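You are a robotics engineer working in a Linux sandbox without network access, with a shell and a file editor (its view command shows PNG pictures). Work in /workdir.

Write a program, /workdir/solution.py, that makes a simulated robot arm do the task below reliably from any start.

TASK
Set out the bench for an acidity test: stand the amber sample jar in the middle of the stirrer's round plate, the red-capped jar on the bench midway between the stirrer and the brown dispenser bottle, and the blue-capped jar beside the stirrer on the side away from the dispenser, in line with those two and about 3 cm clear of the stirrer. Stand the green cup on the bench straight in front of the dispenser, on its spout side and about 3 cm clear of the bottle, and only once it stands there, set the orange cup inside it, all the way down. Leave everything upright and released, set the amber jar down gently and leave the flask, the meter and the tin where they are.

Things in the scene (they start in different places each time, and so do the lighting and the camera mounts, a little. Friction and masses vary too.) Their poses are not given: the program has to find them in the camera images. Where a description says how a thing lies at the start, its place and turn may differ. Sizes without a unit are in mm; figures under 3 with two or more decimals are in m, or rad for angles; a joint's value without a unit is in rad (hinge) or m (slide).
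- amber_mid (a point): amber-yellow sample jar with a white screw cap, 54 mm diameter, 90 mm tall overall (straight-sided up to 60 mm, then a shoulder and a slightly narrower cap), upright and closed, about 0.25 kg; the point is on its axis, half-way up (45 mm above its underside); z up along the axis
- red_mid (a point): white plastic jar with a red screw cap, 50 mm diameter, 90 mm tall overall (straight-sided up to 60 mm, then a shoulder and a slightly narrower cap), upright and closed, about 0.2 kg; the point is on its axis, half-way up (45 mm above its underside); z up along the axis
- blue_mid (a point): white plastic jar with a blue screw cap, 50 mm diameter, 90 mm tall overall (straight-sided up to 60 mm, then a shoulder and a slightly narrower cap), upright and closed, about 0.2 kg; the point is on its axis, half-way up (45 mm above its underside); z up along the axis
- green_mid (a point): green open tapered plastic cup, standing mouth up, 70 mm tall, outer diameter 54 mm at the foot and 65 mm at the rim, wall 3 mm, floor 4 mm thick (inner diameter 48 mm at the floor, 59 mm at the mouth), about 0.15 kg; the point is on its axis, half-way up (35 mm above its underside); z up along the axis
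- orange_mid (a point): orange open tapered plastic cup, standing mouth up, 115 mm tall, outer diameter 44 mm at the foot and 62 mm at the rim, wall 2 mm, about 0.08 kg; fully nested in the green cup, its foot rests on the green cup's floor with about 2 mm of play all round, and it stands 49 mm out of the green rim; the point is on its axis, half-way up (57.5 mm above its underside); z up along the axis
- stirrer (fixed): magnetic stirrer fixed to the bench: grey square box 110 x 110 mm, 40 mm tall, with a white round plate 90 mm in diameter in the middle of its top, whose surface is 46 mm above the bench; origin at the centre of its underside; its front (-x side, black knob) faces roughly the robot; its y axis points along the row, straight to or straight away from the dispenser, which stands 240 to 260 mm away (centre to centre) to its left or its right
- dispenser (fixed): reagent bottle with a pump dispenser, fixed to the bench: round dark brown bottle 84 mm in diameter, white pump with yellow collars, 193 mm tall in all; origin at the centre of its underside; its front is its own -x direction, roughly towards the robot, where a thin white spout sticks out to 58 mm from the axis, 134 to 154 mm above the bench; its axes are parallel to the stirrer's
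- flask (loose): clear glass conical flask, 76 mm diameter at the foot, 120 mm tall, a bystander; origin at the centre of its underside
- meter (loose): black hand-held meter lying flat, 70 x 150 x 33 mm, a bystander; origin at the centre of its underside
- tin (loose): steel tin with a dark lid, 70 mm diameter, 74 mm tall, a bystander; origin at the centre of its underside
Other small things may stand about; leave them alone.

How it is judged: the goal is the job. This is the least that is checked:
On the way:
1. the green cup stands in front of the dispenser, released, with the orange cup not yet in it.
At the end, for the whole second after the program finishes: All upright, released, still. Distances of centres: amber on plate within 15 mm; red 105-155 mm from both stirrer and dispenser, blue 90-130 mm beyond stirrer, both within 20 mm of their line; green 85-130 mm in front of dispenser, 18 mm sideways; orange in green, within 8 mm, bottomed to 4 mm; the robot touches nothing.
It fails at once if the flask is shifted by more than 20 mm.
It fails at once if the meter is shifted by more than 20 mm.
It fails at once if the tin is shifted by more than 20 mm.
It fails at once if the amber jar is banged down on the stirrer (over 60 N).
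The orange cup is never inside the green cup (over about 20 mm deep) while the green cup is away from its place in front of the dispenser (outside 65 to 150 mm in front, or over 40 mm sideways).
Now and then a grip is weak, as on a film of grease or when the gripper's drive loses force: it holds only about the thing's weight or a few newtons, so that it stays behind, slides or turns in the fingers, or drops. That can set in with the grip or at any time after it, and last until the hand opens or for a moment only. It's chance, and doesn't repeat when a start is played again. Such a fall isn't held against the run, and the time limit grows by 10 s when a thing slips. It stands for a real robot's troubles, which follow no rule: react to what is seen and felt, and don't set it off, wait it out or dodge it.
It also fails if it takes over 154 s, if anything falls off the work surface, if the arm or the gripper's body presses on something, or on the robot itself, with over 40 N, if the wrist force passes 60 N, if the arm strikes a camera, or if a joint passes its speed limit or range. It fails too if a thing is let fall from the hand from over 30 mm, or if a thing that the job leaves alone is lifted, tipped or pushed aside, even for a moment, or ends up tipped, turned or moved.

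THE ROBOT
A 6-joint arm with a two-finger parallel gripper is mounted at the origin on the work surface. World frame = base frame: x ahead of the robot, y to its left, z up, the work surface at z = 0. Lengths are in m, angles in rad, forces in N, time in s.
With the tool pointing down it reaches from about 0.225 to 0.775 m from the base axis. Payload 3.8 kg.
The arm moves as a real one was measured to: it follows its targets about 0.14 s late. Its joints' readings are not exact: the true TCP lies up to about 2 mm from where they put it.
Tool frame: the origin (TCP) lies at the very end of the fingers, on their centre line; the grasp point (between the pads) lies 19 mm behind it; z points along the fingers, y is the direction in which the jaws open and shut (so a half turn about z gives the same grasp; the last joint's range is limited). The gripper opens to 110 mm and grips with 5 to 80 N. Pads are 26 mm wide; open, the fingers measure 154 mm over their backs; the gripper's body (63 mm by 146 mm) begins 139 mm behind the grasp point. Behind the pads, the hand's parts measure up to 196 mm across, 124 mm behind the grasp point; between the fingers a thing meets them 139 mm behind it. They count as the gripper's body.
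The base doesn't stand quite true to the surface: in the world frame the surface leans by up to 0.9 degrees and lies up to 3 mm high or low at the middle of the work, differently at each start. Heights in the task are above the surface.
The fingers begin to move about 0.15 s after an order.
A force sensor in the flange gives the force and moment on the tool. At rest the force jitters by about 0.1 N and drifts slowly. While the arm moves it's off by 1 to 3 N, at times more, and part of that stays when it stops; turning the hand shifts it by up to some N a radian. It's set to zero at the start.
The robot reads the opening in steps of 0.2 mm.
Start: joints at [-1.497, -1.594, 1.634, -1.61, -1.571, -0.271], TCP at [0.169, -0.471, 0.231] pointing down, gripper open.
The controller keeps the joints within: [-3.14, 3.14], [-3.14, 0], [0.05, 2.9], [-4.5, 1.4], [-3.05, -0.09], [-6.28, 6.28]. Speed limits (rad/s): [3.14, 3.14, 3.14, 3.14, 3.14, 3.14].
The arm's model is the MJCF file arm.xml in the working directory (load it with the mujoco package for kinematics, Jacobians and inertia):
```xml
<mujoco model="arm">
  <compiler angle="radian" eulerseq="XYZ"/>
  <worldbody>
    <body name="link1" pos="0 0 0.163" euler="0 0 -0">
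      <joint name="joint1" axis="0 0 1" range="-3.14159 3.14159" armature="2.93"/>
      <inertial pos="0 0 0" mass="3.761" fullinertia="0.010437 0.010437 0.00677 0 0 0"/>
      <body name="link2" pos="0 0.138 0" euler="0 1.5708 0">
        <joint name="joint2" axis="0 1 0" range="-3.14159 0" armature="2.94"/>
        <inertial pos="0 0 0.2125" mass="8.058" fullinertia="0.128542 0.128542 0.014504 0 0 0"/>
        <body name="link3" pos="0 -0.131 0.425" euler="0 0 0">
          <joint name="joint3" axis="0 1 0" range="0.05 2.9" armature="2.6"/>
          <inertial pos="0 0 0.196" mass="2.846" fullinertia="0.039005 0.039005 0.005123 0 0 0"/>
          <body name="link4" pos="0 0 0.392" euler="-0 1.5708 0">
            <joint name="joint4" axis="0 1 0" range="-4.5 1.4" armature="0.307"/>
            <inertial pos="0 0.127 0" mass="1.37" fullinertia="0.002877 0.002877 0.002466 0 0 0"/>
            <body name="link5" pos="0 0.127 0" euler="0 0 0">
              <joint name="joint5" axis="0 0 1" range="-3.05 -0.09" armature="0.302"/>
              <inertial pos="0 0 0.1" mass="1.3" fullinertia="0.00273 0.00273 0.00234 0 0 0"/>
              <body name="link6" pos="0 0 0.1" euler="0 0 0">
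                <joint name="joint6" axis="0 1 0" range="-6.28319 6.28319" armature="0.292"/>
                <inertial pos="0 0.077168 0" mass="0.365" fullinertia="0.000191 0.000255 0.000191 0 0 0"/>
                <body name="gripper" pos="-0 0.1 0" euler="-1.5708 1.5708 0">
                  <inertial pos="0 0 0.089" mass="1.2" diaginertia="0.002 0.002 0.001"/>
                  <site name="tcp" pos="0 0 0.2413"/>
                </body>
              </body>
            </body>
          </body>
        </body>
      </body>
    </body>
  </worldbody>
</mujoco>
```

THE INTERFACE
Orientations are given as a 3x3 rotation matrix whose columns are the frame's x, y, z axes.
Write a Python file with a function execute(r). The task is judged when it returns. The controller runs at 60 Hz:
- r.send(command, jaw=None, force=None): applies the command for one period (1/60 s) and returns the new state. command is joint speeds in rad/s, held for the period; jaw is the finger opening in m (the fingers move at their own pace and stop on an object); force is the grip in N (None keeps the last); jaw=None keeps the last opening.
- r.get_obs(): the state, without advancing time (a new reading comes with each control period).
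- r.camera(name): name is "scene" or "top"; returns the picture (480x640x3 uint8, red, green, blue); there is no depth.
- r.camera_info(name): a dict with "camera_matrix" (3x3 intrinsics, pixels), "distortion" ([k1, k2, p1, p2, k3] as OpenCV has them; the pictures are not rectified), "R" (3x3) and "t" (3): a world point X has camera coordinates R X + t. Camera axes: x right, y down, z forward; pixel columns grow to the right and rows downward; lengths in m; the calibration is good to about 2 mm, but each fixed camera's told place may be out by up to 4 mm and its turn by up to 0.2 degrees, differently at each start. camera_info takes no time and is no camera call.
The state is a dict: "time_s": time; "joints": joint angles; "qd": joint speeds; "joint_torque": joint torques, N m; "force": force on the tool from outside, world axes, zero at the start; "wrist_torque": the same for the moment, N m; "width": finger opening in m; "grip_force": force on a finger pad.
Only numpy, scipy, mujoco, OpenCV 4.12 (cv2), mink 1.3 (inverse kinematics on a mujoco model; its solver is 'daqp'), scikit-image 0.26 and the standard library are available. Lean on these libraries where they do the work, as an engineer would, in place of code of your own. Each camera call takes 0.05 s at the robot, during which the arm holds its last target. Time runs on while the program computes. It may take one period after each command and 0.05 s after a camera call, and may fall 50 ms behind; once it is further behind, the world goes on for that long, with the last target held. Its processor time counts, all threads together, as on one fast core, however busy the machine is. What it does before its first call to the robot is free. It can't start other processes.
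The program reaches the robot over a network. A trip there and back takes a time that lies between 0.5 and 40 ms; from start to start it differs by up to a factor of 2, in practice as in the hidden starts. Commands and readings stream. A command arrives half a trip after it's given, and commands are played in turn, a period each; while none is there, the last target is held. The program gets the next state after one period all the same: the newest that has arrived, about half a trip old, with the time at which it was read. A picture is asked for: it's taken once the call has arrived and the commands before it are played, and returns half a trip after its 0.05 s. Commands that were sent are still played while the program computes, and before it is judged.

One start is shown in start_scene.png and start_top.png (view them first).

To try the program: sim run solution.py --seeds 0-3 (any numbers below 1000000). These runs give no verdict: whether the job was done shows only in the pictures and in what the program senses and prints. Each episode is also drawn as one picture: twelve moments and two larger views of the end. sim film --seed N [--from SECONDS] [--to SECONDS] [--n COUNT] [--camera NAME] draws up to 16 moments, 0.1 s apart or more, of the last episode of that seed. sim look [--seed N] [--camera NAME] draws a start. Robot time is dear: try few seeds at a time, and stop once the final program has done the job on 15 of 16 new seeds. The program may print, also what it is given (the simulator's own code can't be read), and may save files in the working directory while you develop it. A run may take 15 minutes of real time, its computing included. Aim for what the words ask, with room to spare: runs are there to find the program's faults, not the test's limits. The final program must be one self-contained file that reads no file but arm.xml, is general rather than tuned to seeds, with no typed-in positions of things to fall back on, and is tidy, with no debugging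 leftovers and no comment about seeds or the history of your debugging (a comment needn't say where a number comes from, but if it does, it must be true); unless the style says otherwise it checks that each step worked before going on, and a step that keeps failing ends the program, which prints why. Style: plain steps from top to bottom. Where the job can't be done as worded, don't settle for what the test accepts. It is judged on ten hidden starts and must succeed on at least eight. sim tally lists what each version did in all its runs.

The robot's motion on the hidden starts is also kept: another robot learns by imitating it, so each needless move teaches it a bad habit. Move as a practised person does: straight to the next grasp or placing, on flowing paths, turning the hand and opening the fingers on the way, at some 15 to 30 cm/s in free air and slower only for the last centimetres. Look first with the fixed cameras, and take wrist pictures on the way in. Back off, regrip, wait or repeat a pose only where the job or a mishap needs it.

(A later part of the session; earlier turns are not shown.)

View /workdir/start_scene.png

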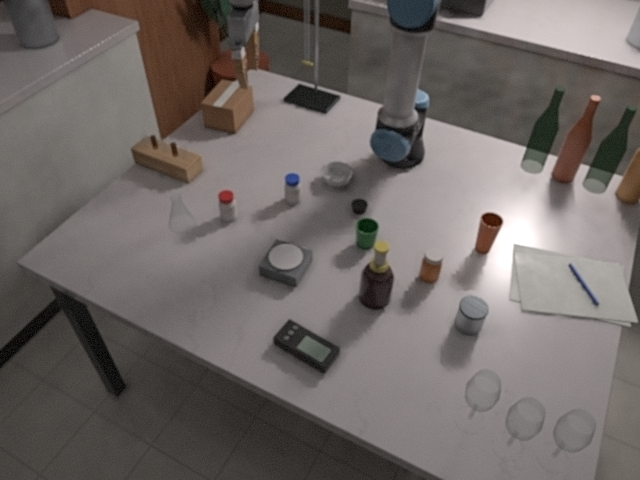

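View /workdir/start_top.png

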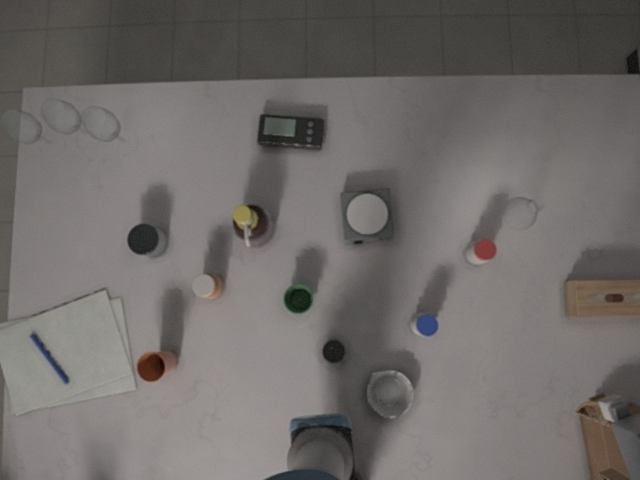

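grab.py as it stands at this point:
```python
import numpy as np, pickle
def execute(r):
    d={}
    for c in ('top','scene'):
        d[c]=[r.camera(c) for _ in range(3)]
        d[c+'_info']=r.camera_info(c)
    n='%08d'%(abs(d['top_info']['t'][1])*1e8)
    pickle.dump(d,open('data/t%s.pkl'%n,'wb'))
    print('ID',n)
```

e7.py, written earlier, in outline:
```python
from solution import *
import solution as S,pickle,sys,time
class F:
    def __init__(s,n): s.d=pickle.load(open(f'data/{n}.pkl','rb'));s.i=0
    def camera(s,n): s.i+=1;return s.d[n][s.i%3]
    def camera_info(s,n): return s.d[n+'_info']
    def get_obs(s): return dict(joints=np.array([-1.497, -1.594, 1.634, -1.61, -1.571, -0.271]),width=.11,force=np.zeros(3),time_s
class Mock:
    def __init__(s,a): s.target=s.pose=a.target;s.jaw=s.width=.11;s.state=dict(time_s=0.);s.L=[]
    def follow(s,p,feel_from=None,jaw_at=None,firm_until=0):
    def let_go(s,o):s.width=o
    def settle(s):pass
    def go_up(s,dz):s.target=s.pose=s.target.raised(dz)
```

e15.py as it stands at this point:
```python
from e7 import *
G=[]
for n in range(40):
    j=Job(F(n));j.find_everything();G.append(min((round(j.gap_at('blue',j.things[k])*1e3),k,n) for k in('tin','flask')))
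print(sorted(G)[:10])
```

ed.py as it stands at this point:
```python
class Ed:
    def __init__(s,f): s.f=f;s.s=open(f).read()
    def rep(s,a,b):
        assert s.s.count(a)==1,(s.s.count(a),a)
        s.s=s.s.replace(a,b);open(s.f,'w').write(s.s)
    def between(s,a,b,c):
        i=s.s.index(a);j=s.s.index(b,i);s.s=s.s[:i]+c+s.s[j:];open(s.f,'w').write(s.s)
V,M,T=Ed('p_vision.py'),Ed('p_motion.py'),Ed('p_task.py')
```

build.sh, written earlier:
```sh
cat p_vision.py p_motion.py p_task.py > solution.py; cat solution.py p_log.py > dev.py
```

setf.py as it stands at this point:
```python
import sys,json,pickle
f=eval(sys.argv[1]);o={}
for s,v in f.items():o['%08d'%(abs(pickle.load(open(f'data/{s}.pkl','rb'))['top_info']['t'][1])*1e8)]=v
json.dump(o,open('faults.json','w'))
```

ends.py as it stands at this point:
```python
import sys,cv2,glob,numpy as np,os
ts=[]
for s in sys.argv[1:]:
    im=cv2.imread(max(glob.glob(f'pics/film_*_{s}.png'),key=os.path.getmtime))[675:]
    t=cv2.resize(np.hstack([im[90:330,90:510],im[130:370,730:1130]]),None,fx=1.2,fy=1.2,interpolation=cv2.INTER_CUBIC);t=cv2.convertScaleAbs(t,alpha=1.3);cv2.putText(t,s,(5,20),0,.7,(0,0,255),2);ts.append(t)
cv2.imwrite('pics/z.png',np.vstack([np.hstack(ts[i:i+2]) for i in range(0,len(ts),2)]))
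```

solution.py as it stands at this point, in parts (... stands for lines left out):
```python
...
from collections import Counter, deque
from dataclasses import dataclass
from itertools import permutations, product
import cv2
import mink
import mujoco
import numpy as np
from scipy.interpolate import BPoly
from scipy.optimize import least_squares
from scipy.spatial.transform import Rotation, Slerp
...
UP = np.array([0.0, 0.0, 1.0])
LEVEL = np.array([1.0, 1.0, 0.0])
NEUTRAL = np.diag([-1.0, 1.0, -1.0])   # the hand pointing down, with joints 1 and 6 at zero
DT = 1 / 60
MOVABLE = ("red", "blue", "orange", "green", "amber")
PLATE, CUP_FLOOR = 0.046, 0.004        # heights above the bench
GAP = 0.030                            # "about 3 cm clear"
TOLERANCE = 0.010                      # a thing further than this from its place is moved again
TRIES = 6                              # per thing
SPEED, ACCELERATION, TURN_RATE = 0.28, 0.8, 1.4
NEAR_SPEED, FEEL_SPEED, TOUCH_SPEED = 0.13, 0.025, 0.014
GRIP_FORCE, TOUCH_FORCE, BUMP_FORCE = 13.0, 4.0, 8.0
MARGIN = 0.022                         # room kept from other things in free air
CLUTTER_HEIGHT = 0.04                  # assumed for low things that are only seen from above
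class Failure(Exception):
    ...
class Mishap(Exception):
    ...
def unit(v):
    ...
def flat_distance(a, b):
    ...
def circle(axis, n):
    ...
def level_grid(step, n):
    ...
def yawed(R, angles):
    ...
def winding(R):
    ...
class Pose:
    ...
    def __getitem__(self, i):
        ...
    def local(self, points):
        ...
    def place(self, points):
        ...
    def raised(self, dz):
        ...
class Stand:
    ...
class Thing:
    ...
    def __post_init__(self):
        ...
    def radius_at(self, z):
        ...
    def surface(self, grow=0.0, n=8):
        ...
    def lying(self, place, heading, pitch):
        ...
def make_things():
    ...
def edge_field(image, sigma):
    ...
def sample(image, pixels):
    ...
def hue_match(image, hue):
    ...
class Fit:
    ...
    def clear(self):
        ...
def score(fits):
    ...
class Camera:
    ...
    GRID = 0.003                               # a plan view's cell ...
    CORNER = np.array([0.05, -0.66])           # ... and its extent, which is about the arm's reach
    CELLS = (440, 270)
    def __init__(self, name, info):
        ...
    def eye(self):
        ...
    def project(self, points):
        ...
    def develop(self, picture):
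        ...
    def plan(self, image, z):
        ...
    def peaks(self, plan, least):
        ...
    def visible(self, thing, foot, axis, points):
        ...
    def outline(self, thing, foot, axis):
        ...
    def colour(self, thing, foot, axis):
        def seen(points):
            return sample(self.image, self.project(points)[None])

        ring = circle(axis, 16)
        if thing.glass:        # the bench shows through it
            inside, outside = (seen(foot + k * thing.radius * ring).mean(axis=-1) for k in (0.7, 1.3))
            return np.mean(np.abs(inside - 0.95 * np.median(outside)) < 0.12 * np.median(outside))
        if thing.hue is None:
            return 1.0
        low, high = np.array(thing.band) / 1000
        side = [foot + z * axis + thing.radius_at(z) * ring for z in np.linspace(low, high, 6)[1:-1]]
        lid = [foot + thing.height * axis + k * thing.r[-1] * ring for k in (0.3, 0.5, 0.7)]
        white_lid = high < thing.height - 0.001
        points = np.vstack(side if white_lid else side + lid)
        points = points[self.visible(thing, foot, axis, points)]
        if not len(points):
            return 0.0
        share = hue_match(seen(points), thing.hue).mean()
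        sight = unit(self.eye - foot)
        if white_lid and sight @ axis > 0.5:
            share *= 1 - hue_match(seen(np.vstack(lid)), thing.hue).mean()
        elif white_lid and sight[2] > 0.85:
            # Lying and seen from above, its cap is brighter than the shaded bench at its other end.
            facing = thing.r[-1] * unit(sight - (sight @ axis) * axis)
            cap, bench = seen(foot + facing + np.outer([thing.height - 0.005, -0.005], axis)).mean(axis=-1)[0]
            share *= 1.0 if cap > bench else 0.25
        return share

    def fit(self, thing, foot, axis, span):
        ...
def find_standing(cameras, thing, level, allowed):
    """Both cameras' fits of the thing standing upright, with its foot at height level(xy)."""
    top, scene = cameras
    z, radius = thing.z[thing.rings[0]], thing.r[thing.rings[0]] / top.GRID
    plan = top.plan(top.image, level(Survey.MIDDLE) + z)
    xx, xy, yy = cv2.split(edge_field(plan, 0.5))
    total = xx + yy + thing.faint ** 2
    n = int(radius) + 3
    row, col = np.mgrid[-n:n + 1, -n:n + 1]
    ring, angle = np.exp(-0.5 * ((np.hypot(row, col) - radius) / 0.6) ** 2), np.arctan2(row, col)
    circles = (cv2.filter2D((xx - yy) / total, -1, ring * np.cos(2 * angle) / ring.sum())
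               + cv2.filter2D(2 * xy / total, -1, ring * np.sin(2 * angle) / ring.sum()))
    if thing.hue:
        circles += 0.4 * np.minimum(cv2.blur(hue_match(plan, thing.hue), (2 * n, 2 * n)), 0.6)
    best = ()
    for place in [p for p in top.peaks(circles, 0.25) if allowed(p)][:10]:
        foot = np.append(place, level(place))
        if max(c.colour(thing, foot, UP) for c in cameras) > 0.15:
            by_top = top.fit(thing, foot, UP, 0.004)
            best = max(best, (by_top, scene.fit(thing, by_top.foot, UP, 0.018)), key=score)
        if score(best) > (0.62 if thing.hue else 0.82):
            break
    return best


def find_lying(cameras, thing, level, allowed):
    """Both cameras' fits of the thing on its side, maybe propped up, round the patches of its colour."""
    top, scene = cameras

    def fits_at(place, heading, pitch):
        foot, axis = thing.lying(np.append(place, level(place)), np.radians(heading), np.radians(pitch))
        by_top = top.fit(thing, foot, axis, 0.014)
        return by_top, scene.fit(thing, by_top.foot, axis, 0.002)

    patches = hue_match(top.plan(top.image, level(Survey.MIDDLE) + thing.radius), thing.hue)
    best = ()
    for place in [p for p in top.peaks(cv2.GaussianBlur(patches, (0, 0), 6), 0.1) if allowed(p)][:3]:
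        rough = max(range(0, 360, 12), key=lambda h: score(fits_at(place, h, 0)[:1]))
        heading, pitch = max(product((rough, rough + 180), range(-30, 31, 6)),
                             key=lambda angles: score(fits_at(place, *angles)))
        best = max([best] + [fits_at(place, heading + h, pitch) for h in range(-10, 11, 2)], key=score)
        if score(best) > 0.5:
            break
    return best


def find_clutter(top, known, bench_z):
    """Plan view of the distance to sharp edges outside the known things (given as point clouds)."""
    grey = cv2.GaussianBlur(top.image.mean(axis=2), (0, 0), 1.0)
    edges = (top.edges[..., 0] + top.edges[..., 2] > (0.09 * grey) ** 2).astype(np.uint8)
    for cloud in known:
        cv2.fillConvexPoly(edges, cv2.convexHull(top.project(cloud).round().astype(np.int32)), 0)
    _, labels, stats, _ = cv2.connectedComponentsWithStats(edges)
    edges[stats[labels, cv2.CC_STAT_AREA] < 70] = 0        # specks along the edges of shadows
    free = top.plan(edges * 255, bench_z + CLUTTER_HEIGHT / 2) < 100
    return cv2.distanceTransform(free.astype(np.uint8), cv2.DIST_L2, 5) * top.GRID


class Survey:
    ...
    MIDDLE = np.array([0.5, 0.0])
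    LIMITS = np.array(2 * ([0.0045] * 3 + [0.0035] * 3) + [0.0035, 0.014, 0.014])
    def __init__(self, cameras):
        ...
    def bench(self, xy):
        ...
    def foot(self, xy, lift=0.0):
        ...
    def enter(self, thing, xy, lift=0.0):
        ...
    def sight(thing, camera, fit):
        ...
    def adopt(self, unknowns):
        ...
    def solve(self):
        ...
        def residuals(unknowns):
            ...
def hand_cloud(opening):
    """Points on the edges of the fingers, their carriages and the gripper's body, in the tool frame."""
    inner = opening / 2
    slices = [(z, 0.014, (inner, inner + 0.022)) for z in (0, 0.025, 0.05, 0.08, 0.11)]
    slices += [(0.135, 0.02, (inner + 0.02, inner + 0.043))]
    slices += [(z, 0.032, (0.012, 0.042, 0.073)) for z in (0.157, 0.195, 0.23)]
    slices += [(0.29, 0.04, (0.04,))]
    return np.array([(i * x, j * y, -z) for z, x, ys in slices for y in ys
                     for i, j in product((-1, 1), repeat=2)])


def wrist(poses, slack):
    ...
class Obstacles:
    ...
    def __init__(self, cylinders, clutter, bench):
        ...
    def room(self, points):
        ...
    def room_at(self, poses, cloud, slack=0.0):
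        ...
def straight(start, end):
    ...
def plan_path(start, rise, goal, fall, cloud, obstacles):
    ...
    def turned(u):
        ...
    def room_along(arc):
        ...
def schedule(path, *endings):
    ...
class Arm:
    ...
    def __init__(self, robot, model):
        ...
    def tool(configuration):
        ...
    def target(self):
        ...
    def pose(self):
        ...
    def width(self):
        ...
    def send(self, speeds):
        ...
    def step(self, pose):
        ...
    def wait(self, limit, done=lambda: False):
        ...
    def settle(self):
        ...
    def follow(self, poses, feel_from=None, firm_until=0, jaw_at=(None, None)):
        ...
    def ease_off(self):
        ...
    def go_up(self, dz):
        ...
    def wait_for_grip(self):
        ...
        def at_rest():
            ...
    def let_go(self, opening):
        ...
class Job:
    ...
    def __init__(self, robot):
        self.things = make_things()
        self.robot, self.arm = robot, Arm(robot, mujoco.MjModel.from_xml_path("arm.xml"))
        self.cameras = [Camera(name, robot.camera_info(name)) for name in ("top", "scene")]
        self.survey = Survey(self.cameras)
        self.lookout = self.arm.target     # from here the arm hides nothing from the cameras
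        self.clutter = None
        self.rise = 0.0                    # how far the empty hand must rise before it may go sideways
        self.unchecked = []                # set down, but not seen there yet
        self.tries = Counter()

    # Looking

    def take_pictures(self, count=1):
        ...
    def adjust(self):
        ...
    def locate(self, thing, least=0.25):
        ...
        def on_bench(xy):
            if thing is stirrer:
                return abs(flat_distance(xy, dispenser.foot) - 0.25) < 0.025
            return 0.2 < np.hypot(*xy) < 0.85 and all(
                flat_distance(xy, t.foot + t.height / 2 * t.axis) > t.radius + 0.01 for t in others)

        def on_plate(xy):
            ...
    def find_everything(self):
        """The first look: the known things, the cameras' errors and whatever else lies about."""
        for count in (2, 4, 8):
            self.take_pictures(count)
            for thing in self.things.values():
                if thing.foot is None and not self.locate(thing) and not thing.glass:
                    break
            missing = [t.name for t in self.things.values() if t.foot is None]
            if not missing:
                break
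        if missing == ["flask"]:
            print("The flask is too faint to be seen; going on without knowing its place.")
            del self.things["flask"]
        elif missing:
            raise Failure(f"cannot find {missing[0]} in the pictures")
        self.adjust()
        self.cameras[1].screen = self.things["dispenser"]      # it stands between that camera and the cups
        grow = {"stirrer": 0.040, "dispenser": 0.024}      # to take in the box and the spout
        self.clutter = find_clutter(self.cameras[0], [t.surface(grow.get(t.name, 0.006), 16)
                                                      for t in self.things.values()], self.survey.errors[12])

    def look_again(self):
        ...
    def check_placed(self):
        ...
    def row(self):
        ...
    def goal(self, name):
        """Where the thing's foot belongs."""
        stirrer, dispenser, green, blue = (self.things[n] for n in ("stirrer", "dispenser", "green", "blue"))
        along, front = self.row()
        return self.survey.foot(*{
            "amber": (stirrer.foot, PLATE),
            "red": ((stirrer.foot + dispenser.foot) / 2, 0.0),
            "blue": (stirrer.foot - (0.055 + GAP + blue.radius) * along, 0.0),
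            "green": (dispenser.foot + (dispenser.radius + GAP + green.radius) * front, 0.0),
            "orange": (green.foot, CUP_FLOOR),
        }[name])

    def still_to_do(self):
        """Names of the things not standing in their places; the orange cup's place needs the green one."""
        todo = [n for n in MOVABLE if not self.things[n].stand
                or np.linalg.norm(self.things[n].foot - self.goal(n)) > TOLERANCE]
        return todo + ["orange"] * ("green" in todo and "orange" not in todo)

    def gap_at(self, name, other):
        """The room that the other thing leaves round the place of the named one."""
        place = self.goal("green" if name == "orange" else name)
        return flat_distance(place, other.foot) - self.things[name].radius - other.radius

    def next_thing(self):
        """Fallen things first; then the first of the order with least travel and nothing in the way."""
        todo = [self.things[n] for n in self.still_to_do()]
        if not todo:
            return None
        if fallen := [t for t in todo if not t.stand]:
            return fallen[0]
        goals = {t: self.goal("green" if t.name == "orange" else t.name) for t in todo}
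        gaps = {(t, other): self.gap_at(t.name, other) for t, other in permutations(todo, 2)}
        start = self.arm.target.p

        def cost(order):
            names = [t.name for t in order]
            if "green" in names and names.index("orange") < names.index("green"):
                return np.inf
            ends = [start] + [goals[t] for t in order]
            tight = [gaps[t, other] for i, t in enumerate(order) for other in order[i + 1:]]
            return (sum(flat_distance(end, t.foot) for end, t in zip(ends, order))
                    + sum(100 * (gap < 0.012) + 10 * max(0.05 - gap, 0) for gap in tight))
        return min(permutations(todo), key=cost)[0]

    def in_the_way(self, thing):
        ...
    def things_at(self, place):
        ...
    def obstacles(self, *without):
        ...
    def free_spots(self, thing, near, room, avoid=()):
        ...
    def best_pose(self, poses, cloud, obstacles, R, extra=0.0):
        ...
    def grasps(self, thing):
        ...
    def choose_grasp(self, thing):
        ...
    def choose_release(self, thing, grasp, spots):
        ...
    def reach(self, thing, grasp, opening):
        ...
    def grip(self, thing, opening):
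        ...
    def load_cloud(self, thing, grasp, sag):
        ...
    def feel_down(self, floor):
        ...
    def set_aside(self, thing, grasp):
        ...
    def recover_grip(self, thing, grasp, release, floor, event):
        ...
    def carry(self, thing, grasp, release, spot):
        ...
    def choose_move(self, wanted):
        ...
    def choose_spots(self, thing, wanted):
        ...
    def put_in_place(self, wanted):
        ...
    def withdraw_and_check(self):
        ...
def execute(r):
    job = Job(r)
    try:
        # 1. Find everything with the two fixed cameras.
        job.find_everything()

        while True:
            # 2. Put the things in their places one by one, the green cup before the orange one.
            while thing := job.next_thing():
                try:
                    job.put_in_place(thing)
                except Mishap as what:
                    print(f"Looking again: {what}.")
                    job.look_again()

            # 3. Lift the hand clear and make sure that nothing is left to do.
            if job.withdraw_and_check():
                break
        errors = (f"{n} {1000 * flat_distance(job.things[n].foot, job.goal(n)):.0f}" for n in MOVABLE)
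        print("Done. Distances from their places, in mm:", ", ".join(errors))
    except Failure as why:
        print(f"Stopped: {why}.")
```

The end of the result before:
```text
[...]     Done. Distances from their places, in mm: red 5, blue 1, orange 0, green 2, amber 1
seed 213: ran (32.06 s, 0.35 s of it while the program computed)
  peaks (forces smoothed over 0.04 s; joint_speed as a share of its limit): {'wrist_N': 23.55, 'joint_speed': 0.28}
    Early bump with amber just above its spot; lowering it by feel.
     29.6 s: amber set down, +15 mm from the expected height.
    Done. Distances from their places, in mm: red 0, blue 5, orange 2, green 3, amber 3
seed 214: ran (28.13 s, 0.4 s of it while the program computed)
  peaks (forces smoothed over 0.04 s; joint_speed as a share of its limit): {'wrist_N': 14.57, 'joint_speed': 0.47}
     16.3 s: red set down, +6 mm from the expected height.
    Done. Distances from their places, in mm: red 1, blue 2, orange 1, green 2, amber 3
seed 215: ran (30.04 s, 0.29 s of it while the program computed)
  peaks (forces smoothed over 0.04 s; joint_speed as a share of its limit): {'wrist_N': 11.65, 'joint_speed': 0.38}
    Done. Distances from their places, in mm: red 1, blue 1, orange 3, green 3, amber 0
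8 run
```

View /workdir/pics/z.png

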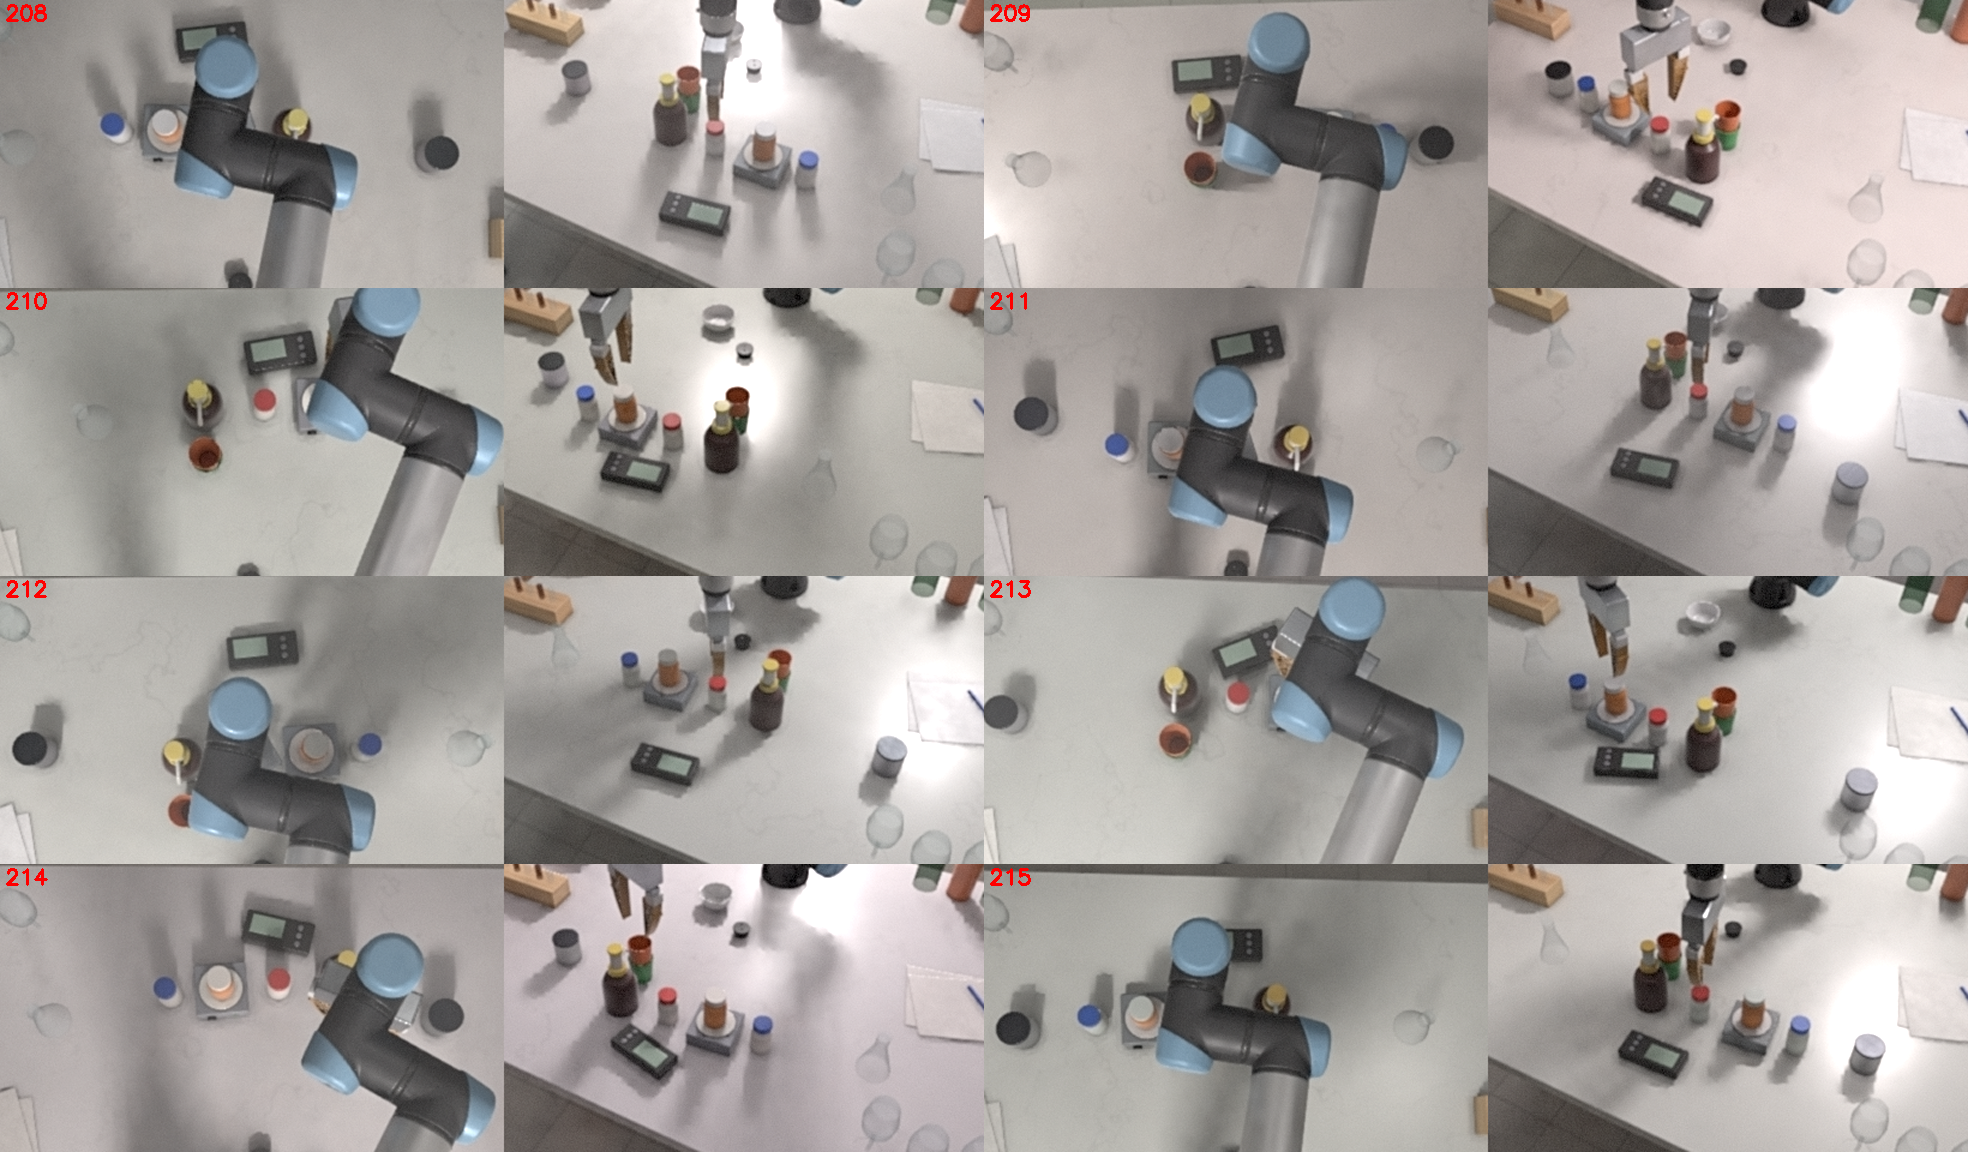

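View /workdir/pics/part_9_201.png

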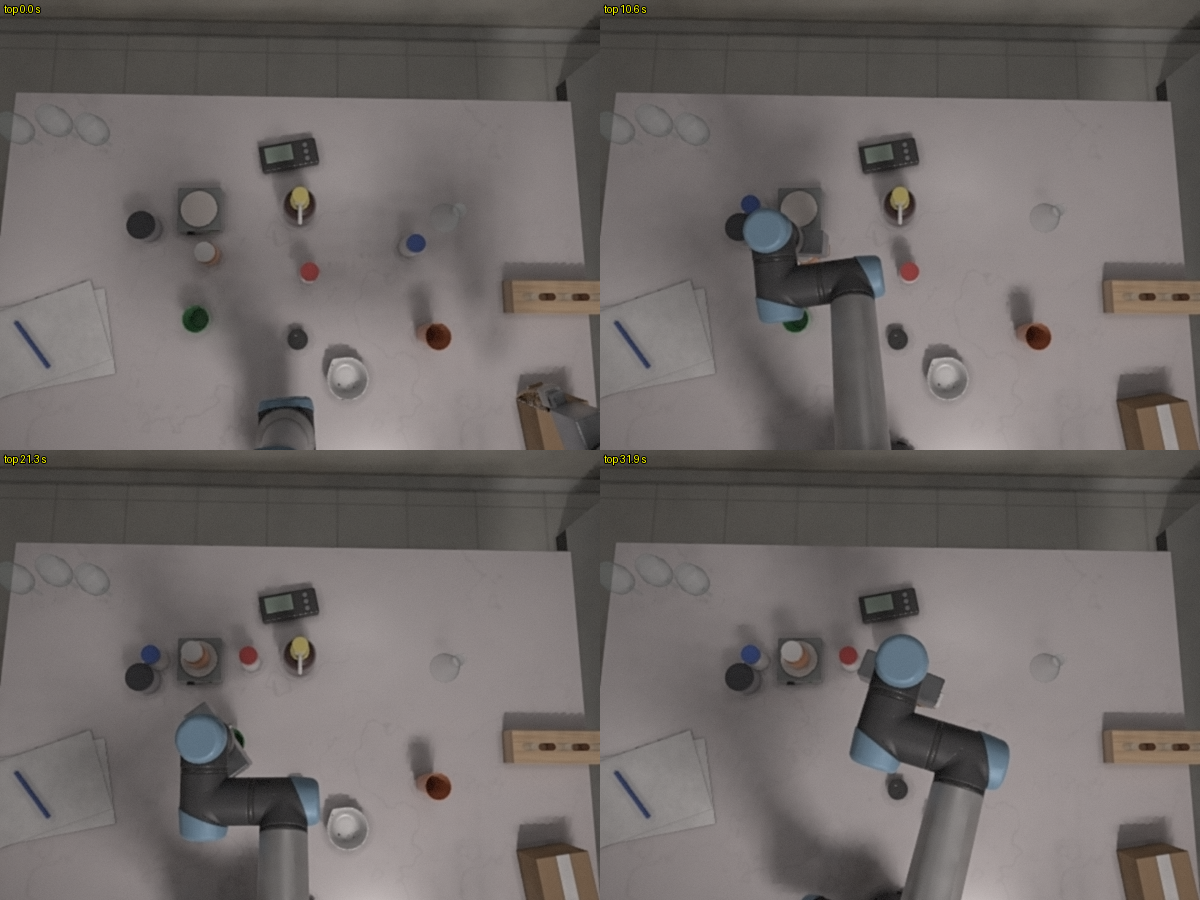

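```bash
cd /workdir; (sim run grab.py --seeds 40-89; for s in 105 201 204 206 111; do sim run grab.py --seeds $s; done) > g.log; python - <<'E'
import re,os
t=open('g.log').read()
for s,n in re.findall(r'seed (\d+):.*?ID (\d+)',t,re.S): os.rename(f'data/t{n}.pkl',f'data/{int(s)}.pkl')
E
cat > e15.py <<'E'
from e7 import *
G=[];C=[]
for n in list(range(90))+[105,111,201,204,206]:
    j=Job(F(n));j.find_everything();al,fr=j.row();b=j.goal('blue')
    G.append(min((round(j.gap_at('blue',j.things[k])*1e3),k,n,round((j.things[k].foot-b)@-al*1e3),round((j.things[k].foot-b)@fr*1e3)) for k in('tin','flask')))
    for k in ('red','green','blue'):
        c=(j.goal(k)[:2]-Camera.CORNER)/Camera.GRID;C.append((round((j.clutter[int(c[0]),int(c[1])]-j.things[k].radius)*1e3),k,n))
    f,t=j.things['flask'].foot,j.things['tin'].foot
    if not(.35<abs(f[1])<.5 and .5<f[0]<.66 and .35<abs(t[1])<.5):print('odd',n,f,t)
print(sorted(G)[:14]);print(sorted(C)[:14])
E
python e15.py
for s in 201 204 206; do sim film --seed $s --from 0 --to 40 --n 2 --camera scene; done
```

```text
odd 44 [ 0.31383038  0.00060124 -0.00156163] [ 0.59583029 -0.46783865  0.00276914]
odd 50 [0.48979371 0.31264982 0.00150505] [ 0.49209215 -0.40419181 -0.00288324]
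odd 51 [ 0.61011223  0.53941831 -0.00395915] [ 0.60684047 -0.52037077  0.00283119]
odd 56 [ 0.31569889 -0.01683238 -0.00039653] [ 0.58625436  0.4452198  -0.00195157]
picture: /workdir/pics/part_10_201.png
picture: /workdir/pics/part_11_204.png
picture: /workdir/pics/part_12_206.png
Traceback (most recent call last):
  File "/workdir/e15.py", line 5, in <module>
    G.append(min((round(j.gap_at('blue',j.things[k])*1e3),k,n,round((j.things[k].foot-b)@-al*1e3),round((j.things[k].foot-b)@fr*1e3)) for k in('tin','flask')))
             ~~~^^^^^^^^^^^^^^^^^^^^^^^^^^^^^^^^^^^^^^^^^^^^^^^^^^^^^^^^^^^^^^^^^^^^^^^^^^^^^^^^^^^^^^^^^^^^^^^^^^^^^^^^^^^^^^^^^^^^^^^^^^^^^^^^^^^^^^^^^^^^^^
  File "/workdir/e15.py", line 5, in <genexpr>
    G.append(min((round(j.gap_at('blue',j.things[k])*1e3),k,n,round((j.things[k].foot-b)@-al*1e3),round((j.things[k].foot-b)@fr*1e3)) for k in('tin','flask')))
                                        ~~~~~~~~^^^
KeyError: 'flask'
```

```bash
cd /workdir; sed -i "s/j=Job(F(n));j.find_everything();al/j=Job(F(n));j.find_everything()\n    if 'flask' not in j.things:print('noflask',n);continue\n    al/" e15.py; python e15.py; python - <<'E'
import pickle,cv2,numpy as np
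ts=[]
for s in (44,50,56,51):
    d=pickle.load(open(f'data/{s}.pkl','rb'));ts.append(np.hstack([d['top'][0][120:400,40:620],d['scene'][0][120:400,100:580]]))
cv2.imwrite('pics/z.png',cv2.resize(cv2.convertScaleAbs(np.vstack(ts),alpha=1.2)[...,::-1],None,fx=1.5,fy=1.5))
E
```

View /workdir/pics/z.png

```text
odd 44 [ 0.31383038  0.00060124 -0.00156163] [ 0.59583029 -0.46783865  0.00276914]
odd 50 [0.48979371 0.31264982 0.00150505] [ 0.49209215 -0.40419181 -0.00288324]
odd 51 [ 0.61011223  0.53941831 -0.00395915] [ 0.60684047 -0.52037077  0.00283119]
odd 56 [ 0.31569889 -0.01683238 -0.00039653] [ 0.58625436  0.4452198  -0.00195157]
noflask 63
odd 64 [ 0.51545308  0.56163003 -0.00089948] [ 5.66653522e-01 -4.07760939e-01 -3.66661913e-04]
odd 206 [ 0.3136583  -0.00293958 -0.00177139] [ 0.55147816  0.40736435 -0.00218977]
[(-11, 'tin', 201, 24, 43), (1, 'tin', 206, 60, 10), (8, 'tin', 38, 63, -24), (10, 'tin', 204, 59, 39), (23, 'flask', 50, 85, -11), (29, 'tin', 105, 84, 30), (32, 'flask', 86, 92, 25), (43, 'flask', 19, 105, 10), (45, 'tin', 67, 91, 53), (48, 'tin', 48, 89, 61), (49, 'flask', 111, 104, -39), (52, 'tin', 7, 95, 58), (56, 'flask', 30, 90, 78), (57, 'tin', 70, 113, 29)]
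[(-3, 'red', 73), (6, 'red', 29), (9, 'red', 49), (26, 'red', 11), (32, 'red', 47), (36, 'red', 56), (39, 'green', 2), (39, 'green', 111), (43, 'red', 41), (46, 'red', 17), (46, 'red', 30), (46, 'red', 33), (47, 'red', 55), (51, 'red', 61)]
```

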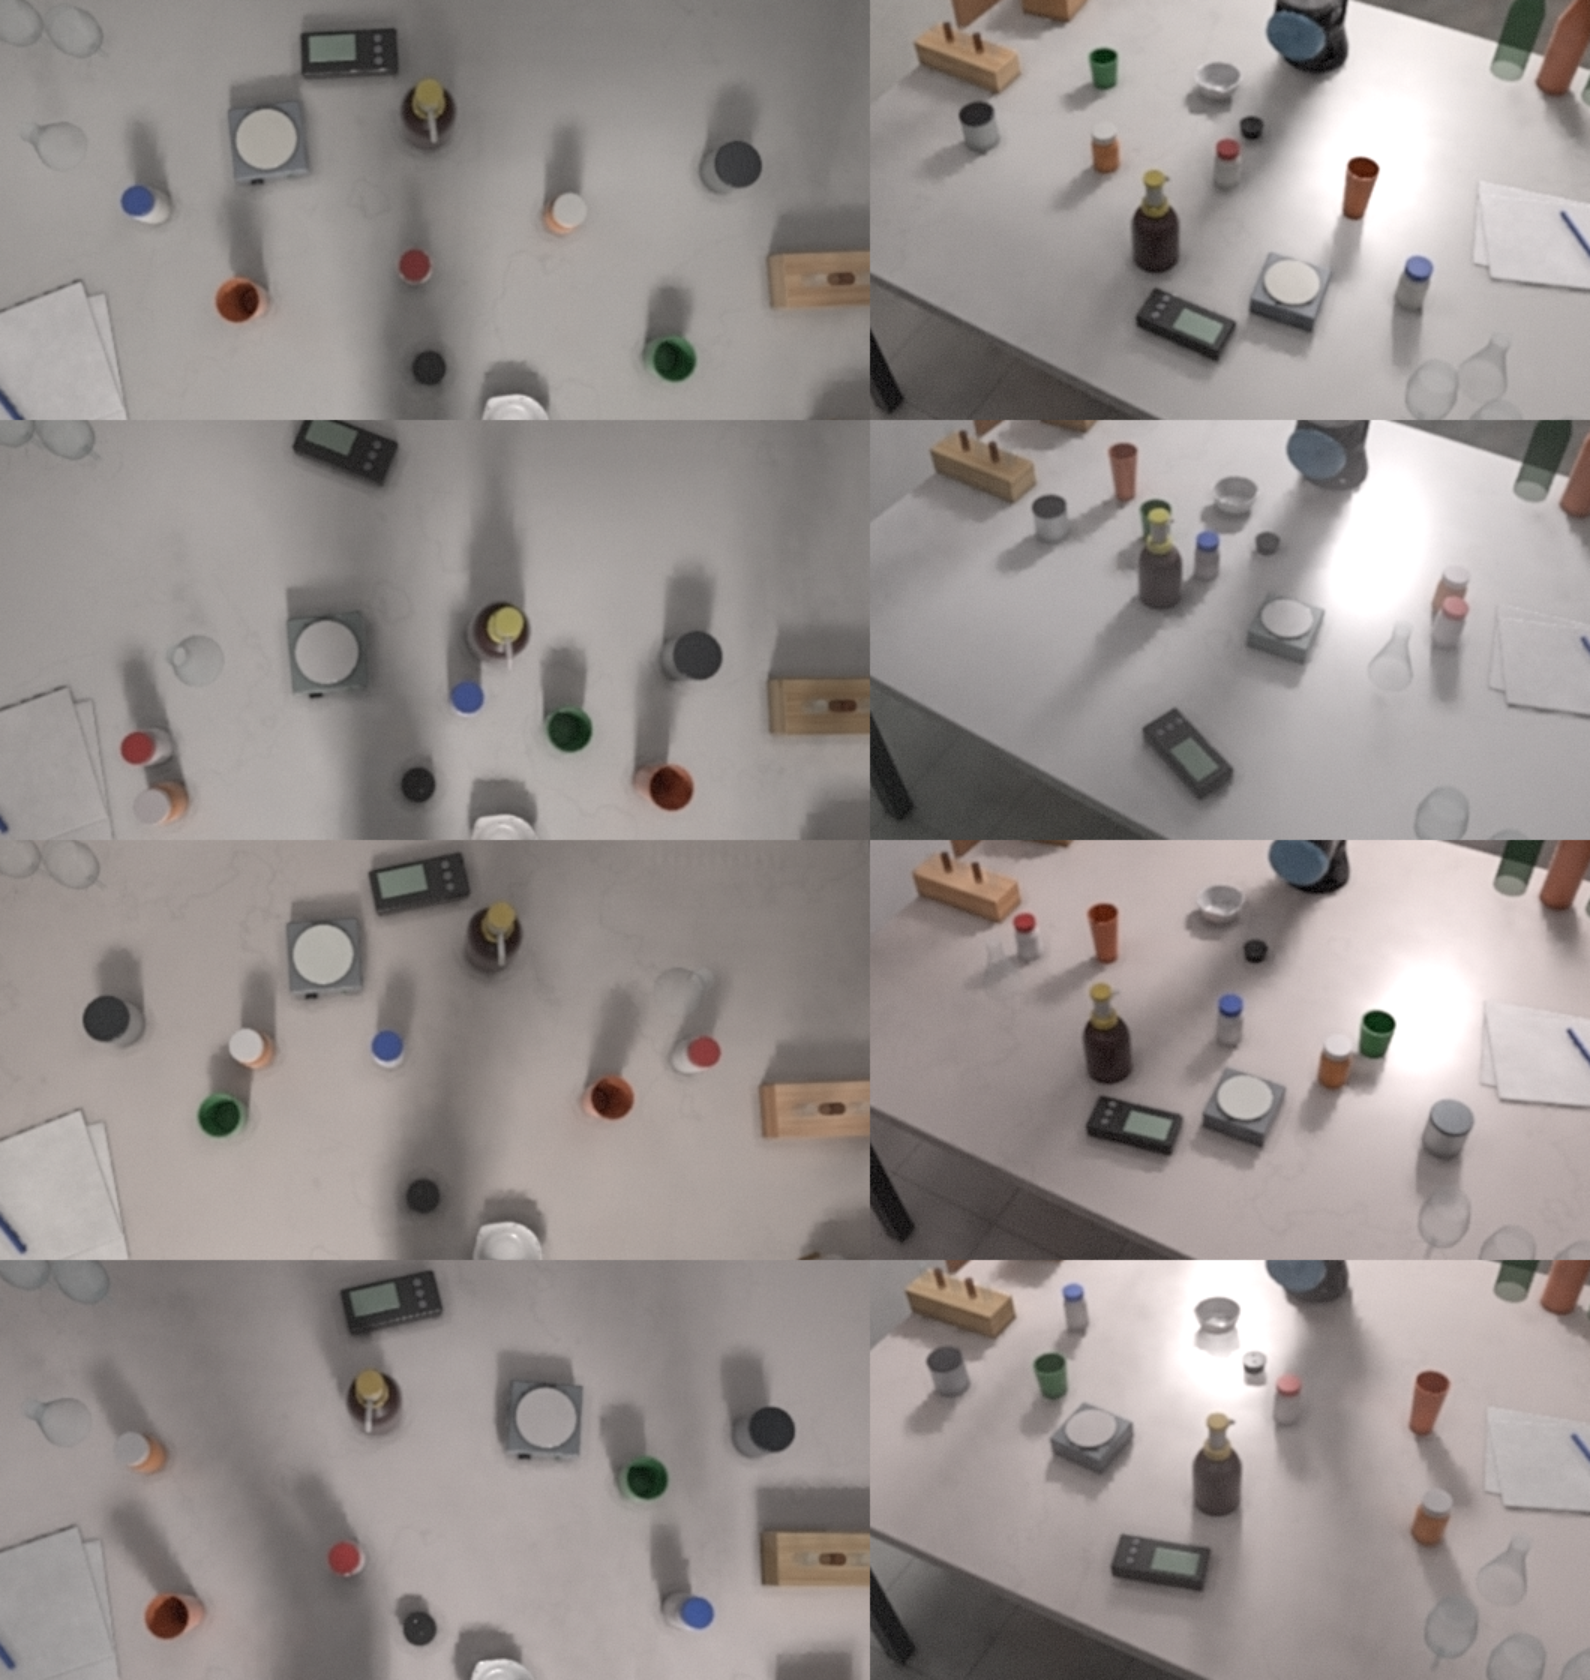

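```bash
cd /workdir; python - <<'E'
from ed import *
V.between("        if thing.glass:        # the bench","        if thing.hue is None",'''        if thing.glass:        # the bench shows through it
            inside = seen(np.vstack([foot + k * thing.radius * ring for k in (0.2, 0.5, 0.75)])).mean(axis=-1)
            outside = np.median(seen(foot + 1.3 * thing.radius * ring).mean(axis=-1))
            return np.mean(np.abs(inside - 0.95 * outside) < 0.15 * outside) ** 3
''')
T.rep("0.2 < np.hypot(*xy) < 0.85","0.2 < np.hypot(*xy) < 0.95")
E
sh build.sh; cat > e16.py <<'E'
from e7 import *
import solution
ts=[]
for n in (73,29,49,11):
    j=Job(F(n));j.find_everything();c=j.cameras[0]
    im=np.clip(c.plan(c.image,.02)*170,0,255).astype(np.uint8);im[j.clutter==0,0]=255;g=((j.goal('red')[:2]-c.CORNER)/c.GRID);a=g.astype(int)-[35,40]
    im=cv2.resize(im[a[0]:a[0]+75,a[1]:a[1]+80],None,fx=6,fy=6,interpolation=cv2.INTER_NEAREST);cv2.circle(im,tuple(((g-a+.5)*6).astype(int)[::-1]),50,(0,255,0));ts.append(im[::-1,::-1,::-1])
cv2.imwrite('pics/z.png',np.hstack(ts))
for n in (44,56,63,64,206,12,18,25):
    j=Job(F(n));j.take_pictures(2)
    for t in list(j.things.values())[:-1]:j.locate(t)
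    t=j.things['flask'];pk=j.cameras[0].peaks;rec=[]
    j.cameras[0].peaks=lambda p,l:(rec.append(p),pk(p,l))[1];j.locate(t)
    others=[o for o in j.things.values() if o is not t];L=[]
    for i,p in enumerate([p for p in pk(rec[0],.1) if .2<np.hypot(*p)<.95 and all(flat_distance(p,o.foot)>o.radius+.01 for o in others)][:150]):
        A=j.cameras[0].fit(t,np.append(p,0),UP,.004);B=j.cameras[1].fit(t,A.foot,UP,.018);k=((p-Camera.CORNER)/Camera.GRID).round().astype(int)
        L.append((score((A,B)),i,rec[0][k[0],k[1]],*p,A.share,B.share,A.colour,B.colour))
    print(n,*[np.round(l,2) for l in sorted(L)[::-1][:2]],sep='\n  ')
E
python e16.py
```

View /workdir/pics/z.png

```text
44
  [0.66 1.   0.72 0.66 0.54 0.66 0.66 1.   1.  ]
  [ 0.31 13.    0.4   0.8  -0.03  0.26  0.36  1.    1.  ]
56
  [ 0.33  5.    0.51  0.61 -0.42  0.34  0.33  0.88  1.  ]
  [ 2.9e-01  6.2e+01  2.5e-01  4.1e-01 -5.0e-02  2.3e-01  3.5e-01  1.0e+00
  1.0e+00]
63
  [ 0.54 16.    0.37  0.56  0.43  0.37  0.72  1.    1.  ]
  [ 0.32 18.    0.36  0.47 -0.2   0.3   0.54  1.    0.18]
64
  [0.71 0.   0.81 0.52 0.57 0.8  0.61 1.   1.  ]
  [2.60e-01 1.45e+02 1.70e-01 5.50e-01 5.50e-01 5.00e-02 4.70e-01 1.00e+00
 1.00e+00]
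206
  [ 0.5  14.    0.43  0.61 -0.38  0.45  0.54  1.    1.  ]
  [  0.3  135.     0.2    0.69   0.19   0.31   0.3    1.     1.  ]
12
  [ 0.31  4.    0.53  0.6  -0.46  0.38  0.44  0.14  1.  ]
  [ 0.26 47.    0.26  0.28 -0.22  0.22  0.3   1.    1.  ]
18
  [ 0.45  6.    0.58  0.57 -0.45  0.36  0.58  0.94  0.88]
  [ 0.28 19.    0.36  0.37 -0.14  0.2   0.37  1.    1.  ]
25
  [ 0.45  8.    0.46  0.59 -0.46  0.38  0.53  1.    1.  ]
  [ 0.26 12.    0.36  0.1  -0.37  0.35  0.17  1.    1.  ]
```

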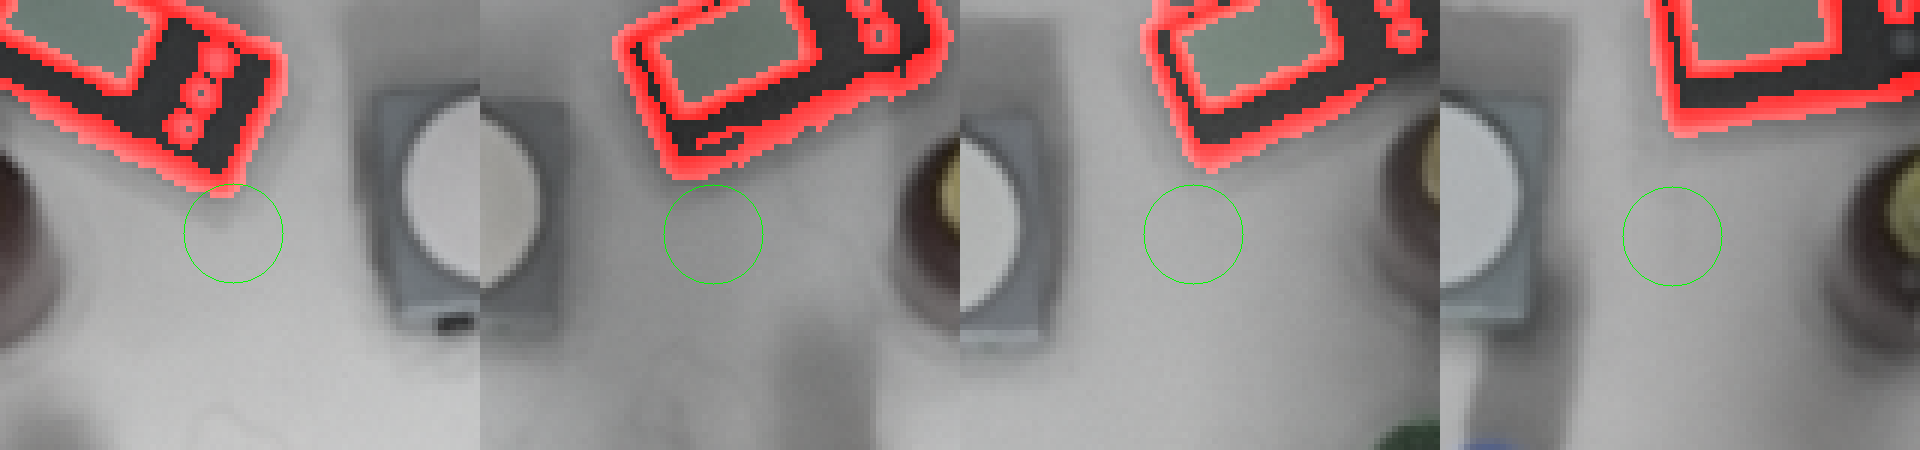

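```bash
cd /workdir; python - <<'E'
from ed import *
V.rep("np.mean(np.abs(inside - 0.95 * outside) < 0.15 * outside) ** 3","np.mean(np.abs(inside - 0.92 * outside) < 0.2 * outside) ** 3")
V.between("    for place in [p for p in top.peaks(circles","def find_lying",'''    for place in [p for p in top.peaks(circles, 0.25) if allowed(p)][:30 if thing.glass else 10]:
        foot = np.append(place, level(place))
        if max(c.colour(thing, foot, UP) for c in cameras) < 0.15:
            continue
        by_top = top.fit(thing, foot, UP, 0.004)
        if by_top.share > 0.25:
            best = max(best, (by_top, scene.fit(thing, by_top.foot, UP, 0.018)), key=score)
        if score(best) > (0.62 if thing.hue or thing.glass else 0.82):
            break
    return best


''')
V.between("    _, labels, stats, _ = cv2.conn","    return cv2.distanceTransform",'''    count, labels, stats, _ = cv2.connectedComponentsWithStats(edges)
    filled = np.zeros_like(edges)
    for label in range(1, count):
        if stats[label, cv2.CC_STAT_AREA] >= 70:           # smaller specks are the edges of shadows
            cv2.fillConvexPoly(filled, cv2.convexHull(cv2.findNonZero(np.uint8(labels == label))), 255)
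    free = top.plan(filled, bench_z + CLUTTER_HEIGHT / 2) < 100
''')
V.rep('"""Plan view of the distance to sharp edges outside the known things (given as point clouds)."""','"""Plan view of the distance to whatever has sharp edges, bar the known things (given as point clouds)."""')
V.rep("TRIES = 6 ","GIVE_WAY = {\"red\": 0.014, \"blue\": 0.014, \"green\": 0.010}       # most that a place yields to a bystander, each way\nTRIES = 6 ")
M.rep("    slices += [(0.135,","    slices += [(0, 0.004, (inner, inner + 0.022)), (0, 0.014, (inner + 0.011,))]\n    slices += [(0.135,")
T.rep("for count in (2, 4, 8):","for count in (3, 6, 10):")
T.rep('''        self.tries = Counter()
''','''        self.tries = Counter()
        self.shifts = {name: np.zeros(2) for name in MOVABLE}      # of the places, along the row and forward
        self.tight = set()                 # names of the things whose place is close to a bystander
''')
T.between("        return self.survey.foot(*{","    def gap_at",'''        place, lift = {
            "amber": (stirrer.foot, PLATE),
            "red": ((stirrer.foot + dispenser.foot) / 2, 0.0),
            "blue": (stirrer.foot - (0.055 + GAP + blue.radius) * along, 0.0),
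            "green": (dispenser.foot + (dispenser.radius + GAP + green.radius) * front, 0.0),
            "orange": (green.foot, CUP_FLOOR),
        }[name]
        return self.survey.foot(place + self.shifts[name] @ [along, front], lift)

    def keep_clear_of_bystanders(self):
        """Where a bystander is on or right beside a place, shift the place by as little as clears it."""
        bystanders = self.obstacles(*(t for t in self.things.values() if t.name not in ("tin", "flask")))
        for name, most in GIVE_WAY.items():
            shifts = level_grid(0.002, round(most / 0.002))[:, :2]
            places = self.goal(name) + shifts @ self.row()
            gaps = bystanders.room(places[:, None]) - self.things[name].radius
            best = np.argmin(np.linalg.norm(shifts, axis=1) + 3 * np.maximum(0.009 - gaps, 0))
            if gaps[best] < 0.001:
                raise Failure(f"something that must be left alone stands on the place for {name}")
            if gaps[best] < 0.02:
                self.tight.add(name)
            if shifts[best].any():
                self.shifts[name] = shifts[best]
                print(f"A bystander crowds the place for {name}, which is shifted by "
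                      f"{1000 * np.linalg.norm(shifts[best]):.0f} mm to keep clear of it.")

    def still_to_do(self):
        """Names of the things not standing in their places; the orange cup's place needs the green one."""
        todo = [n for n in MOVABLE if not self.things[n].stand or np.linalg.norm(self.things[n].foot - self.goal(n))
                > TOLERANCE - 0.3 * np.abs(self.shifts[n]).max()]
        return todo + ["orange"] * ("green" in todo and "orange" not in todo)

''')
T.rep('''            return (sum(flat_distance(end, t.foot) for end, t in zip(ends, order))
                    + sum(100 * (gap < 0.012) + 10 * max(0.05 - gap, 0) for gap in tight))
''','''            too_soon = self.tight.intersection(names[:max(2 - len(self.survey.carries), 0)])
            return (sum(flat_distance(end, t.foot) for end, t in zip(ends, order)) + 2 * len(too_soon)
                    + sum(100 * (gap < 0.012) + 10 * max(0.05 - gap, 0) for gap in close))
''')
T.rep("            tight = [gaps","            close = [gaps")
T.rep('''        """Fallen things first; then the first of the order with least travel and nothing in the way."""
''','''        """Fallen things first; then the first of the order with least travel and nothing in the way.

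        A tight place waits until two carries have tied the cameras to the arm.
        """
''')
T.between("        # 1. Find","                try:",'''        # 1. Find everything with the two fixed cameras.
        job.find_everything()

        # 2. Make sure that the places are clear of the things that must be left alone.
        job.keep_clear_of_bystanders()

        while True:
            # 3. Put the things in their places one by one, the green cup before the orange one.
            while thing := job.next_thing():
''')
T.rep("# 3. Lift","# 4. Lift")
E
sh build.sh; cat > e17.py <<'E'
from e7 import *
import solution,multiprocessing
def one(n):
    sc={};fs=solution.find_standing
    def f(c,t,*a):
        r=fs(c,t,*a);sc[t.name]=score(r);return r
    solution.find_standing=f
    j=Job(F(n));t0=time.process_time();j.find_everything();dt=time.process_time()-t0;solution.find_standing=fs;msg=[];solution.print=lambda s:msg.append(s) if 'expected' not in s else 0
    f=j.things['flask'].foot if 'flask' in j.things else np.zeros(3);t=j.things['tin'].foot
    if not(.3<abs(f[1]) and f[1]*t[1]<0 and .45<f[0]<.7):msg.append(f'odd flask {f}')
    j.arm=Mock(j.arm);j.grip=lambda t,o:setattr(j.arm,'width',2*t.radius);rooms=[];bp=j.best_pose
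    def b(*a):
        r=bp(*a);rooms.append(r[1]);return r
    j.best_pose=b;o=''
    try:
        j.keep_clear_of_bystanders()
        while t:=j.next_thing(): o+=t.name[0];j.put_in_place(t)
    except Failure as e:msg.append('FAIL '+str(e))
    if msg or min(rooms)<.014 or j.tight or len(o)!=5:print(n,o,'room',round(min(rooms,default=0)*1e3),j.tight,{k:v for k,v in j.shifts.items() if v.any()},msg,flush=True)
    return sc,dt
R=multiprocessing.Pool(4).map(one,list(range(90))+[105,111,201,204,206])
print({k:np.sort([r[0][k] for r in R])[:3].round(2) for k in R[0][0]},np.percentile([r[1] for r in R],[50,100]))
E
OMP_NUM_THREADS=1 python e17.py; awk 'length>120' solution.py
```

```text
9 rbgoa room 10 set() {} []
11 rbgao room 12 set() {} []
30 groba room 13 set() {} []
23 rgabo room 12 set() {} []
38 rgoba room 17 {'blue'} {'blue': array([0.002, 0.   ])} ['A bystander crowds the place for blue, which is shifted by 2 mm to keep clear of it.']
29 gabor room 19 {'red'} {'red': array([0.004, 0.004])} ['A bystander crowds the place for red, which is shifted by 6 mm to keep clear of it.']
49 gorba room 17 {'red'} {'red': array([0.   , 0.002])} ['A bystander crowds the place for red, which is shifted by 2 mm to keep clear of it.']
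55 grab room 0 {'blue'} {} ['FAIL no room to set blue down']
61 arb room 0 {'blue'} {} ['FAIL no room to set blue down']
73 bgaor room 15 {'red'} {'red': array([-0.002,  0.014])} ['A bystander crowds the place for red, which is shifted by 14 mm to keep clear of it.']
105 rbago room 2 set() {} []
201 ragob room 3 {'blue'} {'blue': array([ 0.014, -0.014])} ['A bystander crowds the place for blue, which is shifted by 20 mm to keep clear of it.']
204 goabr room 19 {'blue'} {} []
206 gobra room 25 {'blue'} {'blue': array([ 0.008, -0.002])} ['A bystander crowds the place for blue, which is shifted by 8 mm to keep clear of it.']
{'dispenser': array([0.49, 0.56, 0.57]), 'stirrer': array([0.91, 0.92, 0.92]), 'red': array([0.62, 0.65, 0.67]), 'blue': array([0.42, 0.58, 0.58]), 'orange': array([0.61, 0.62, 0.64]), 'green': array([0.5 , 0.51, 0.56]), 'amber': array([0.41, 0.42, 0.42]), 'tin': array([0.78, 0.79, 0.8 ]), 'flask': array([0.32, 0.33, 0.4 ])} [1.44786805 2.29989499]
```

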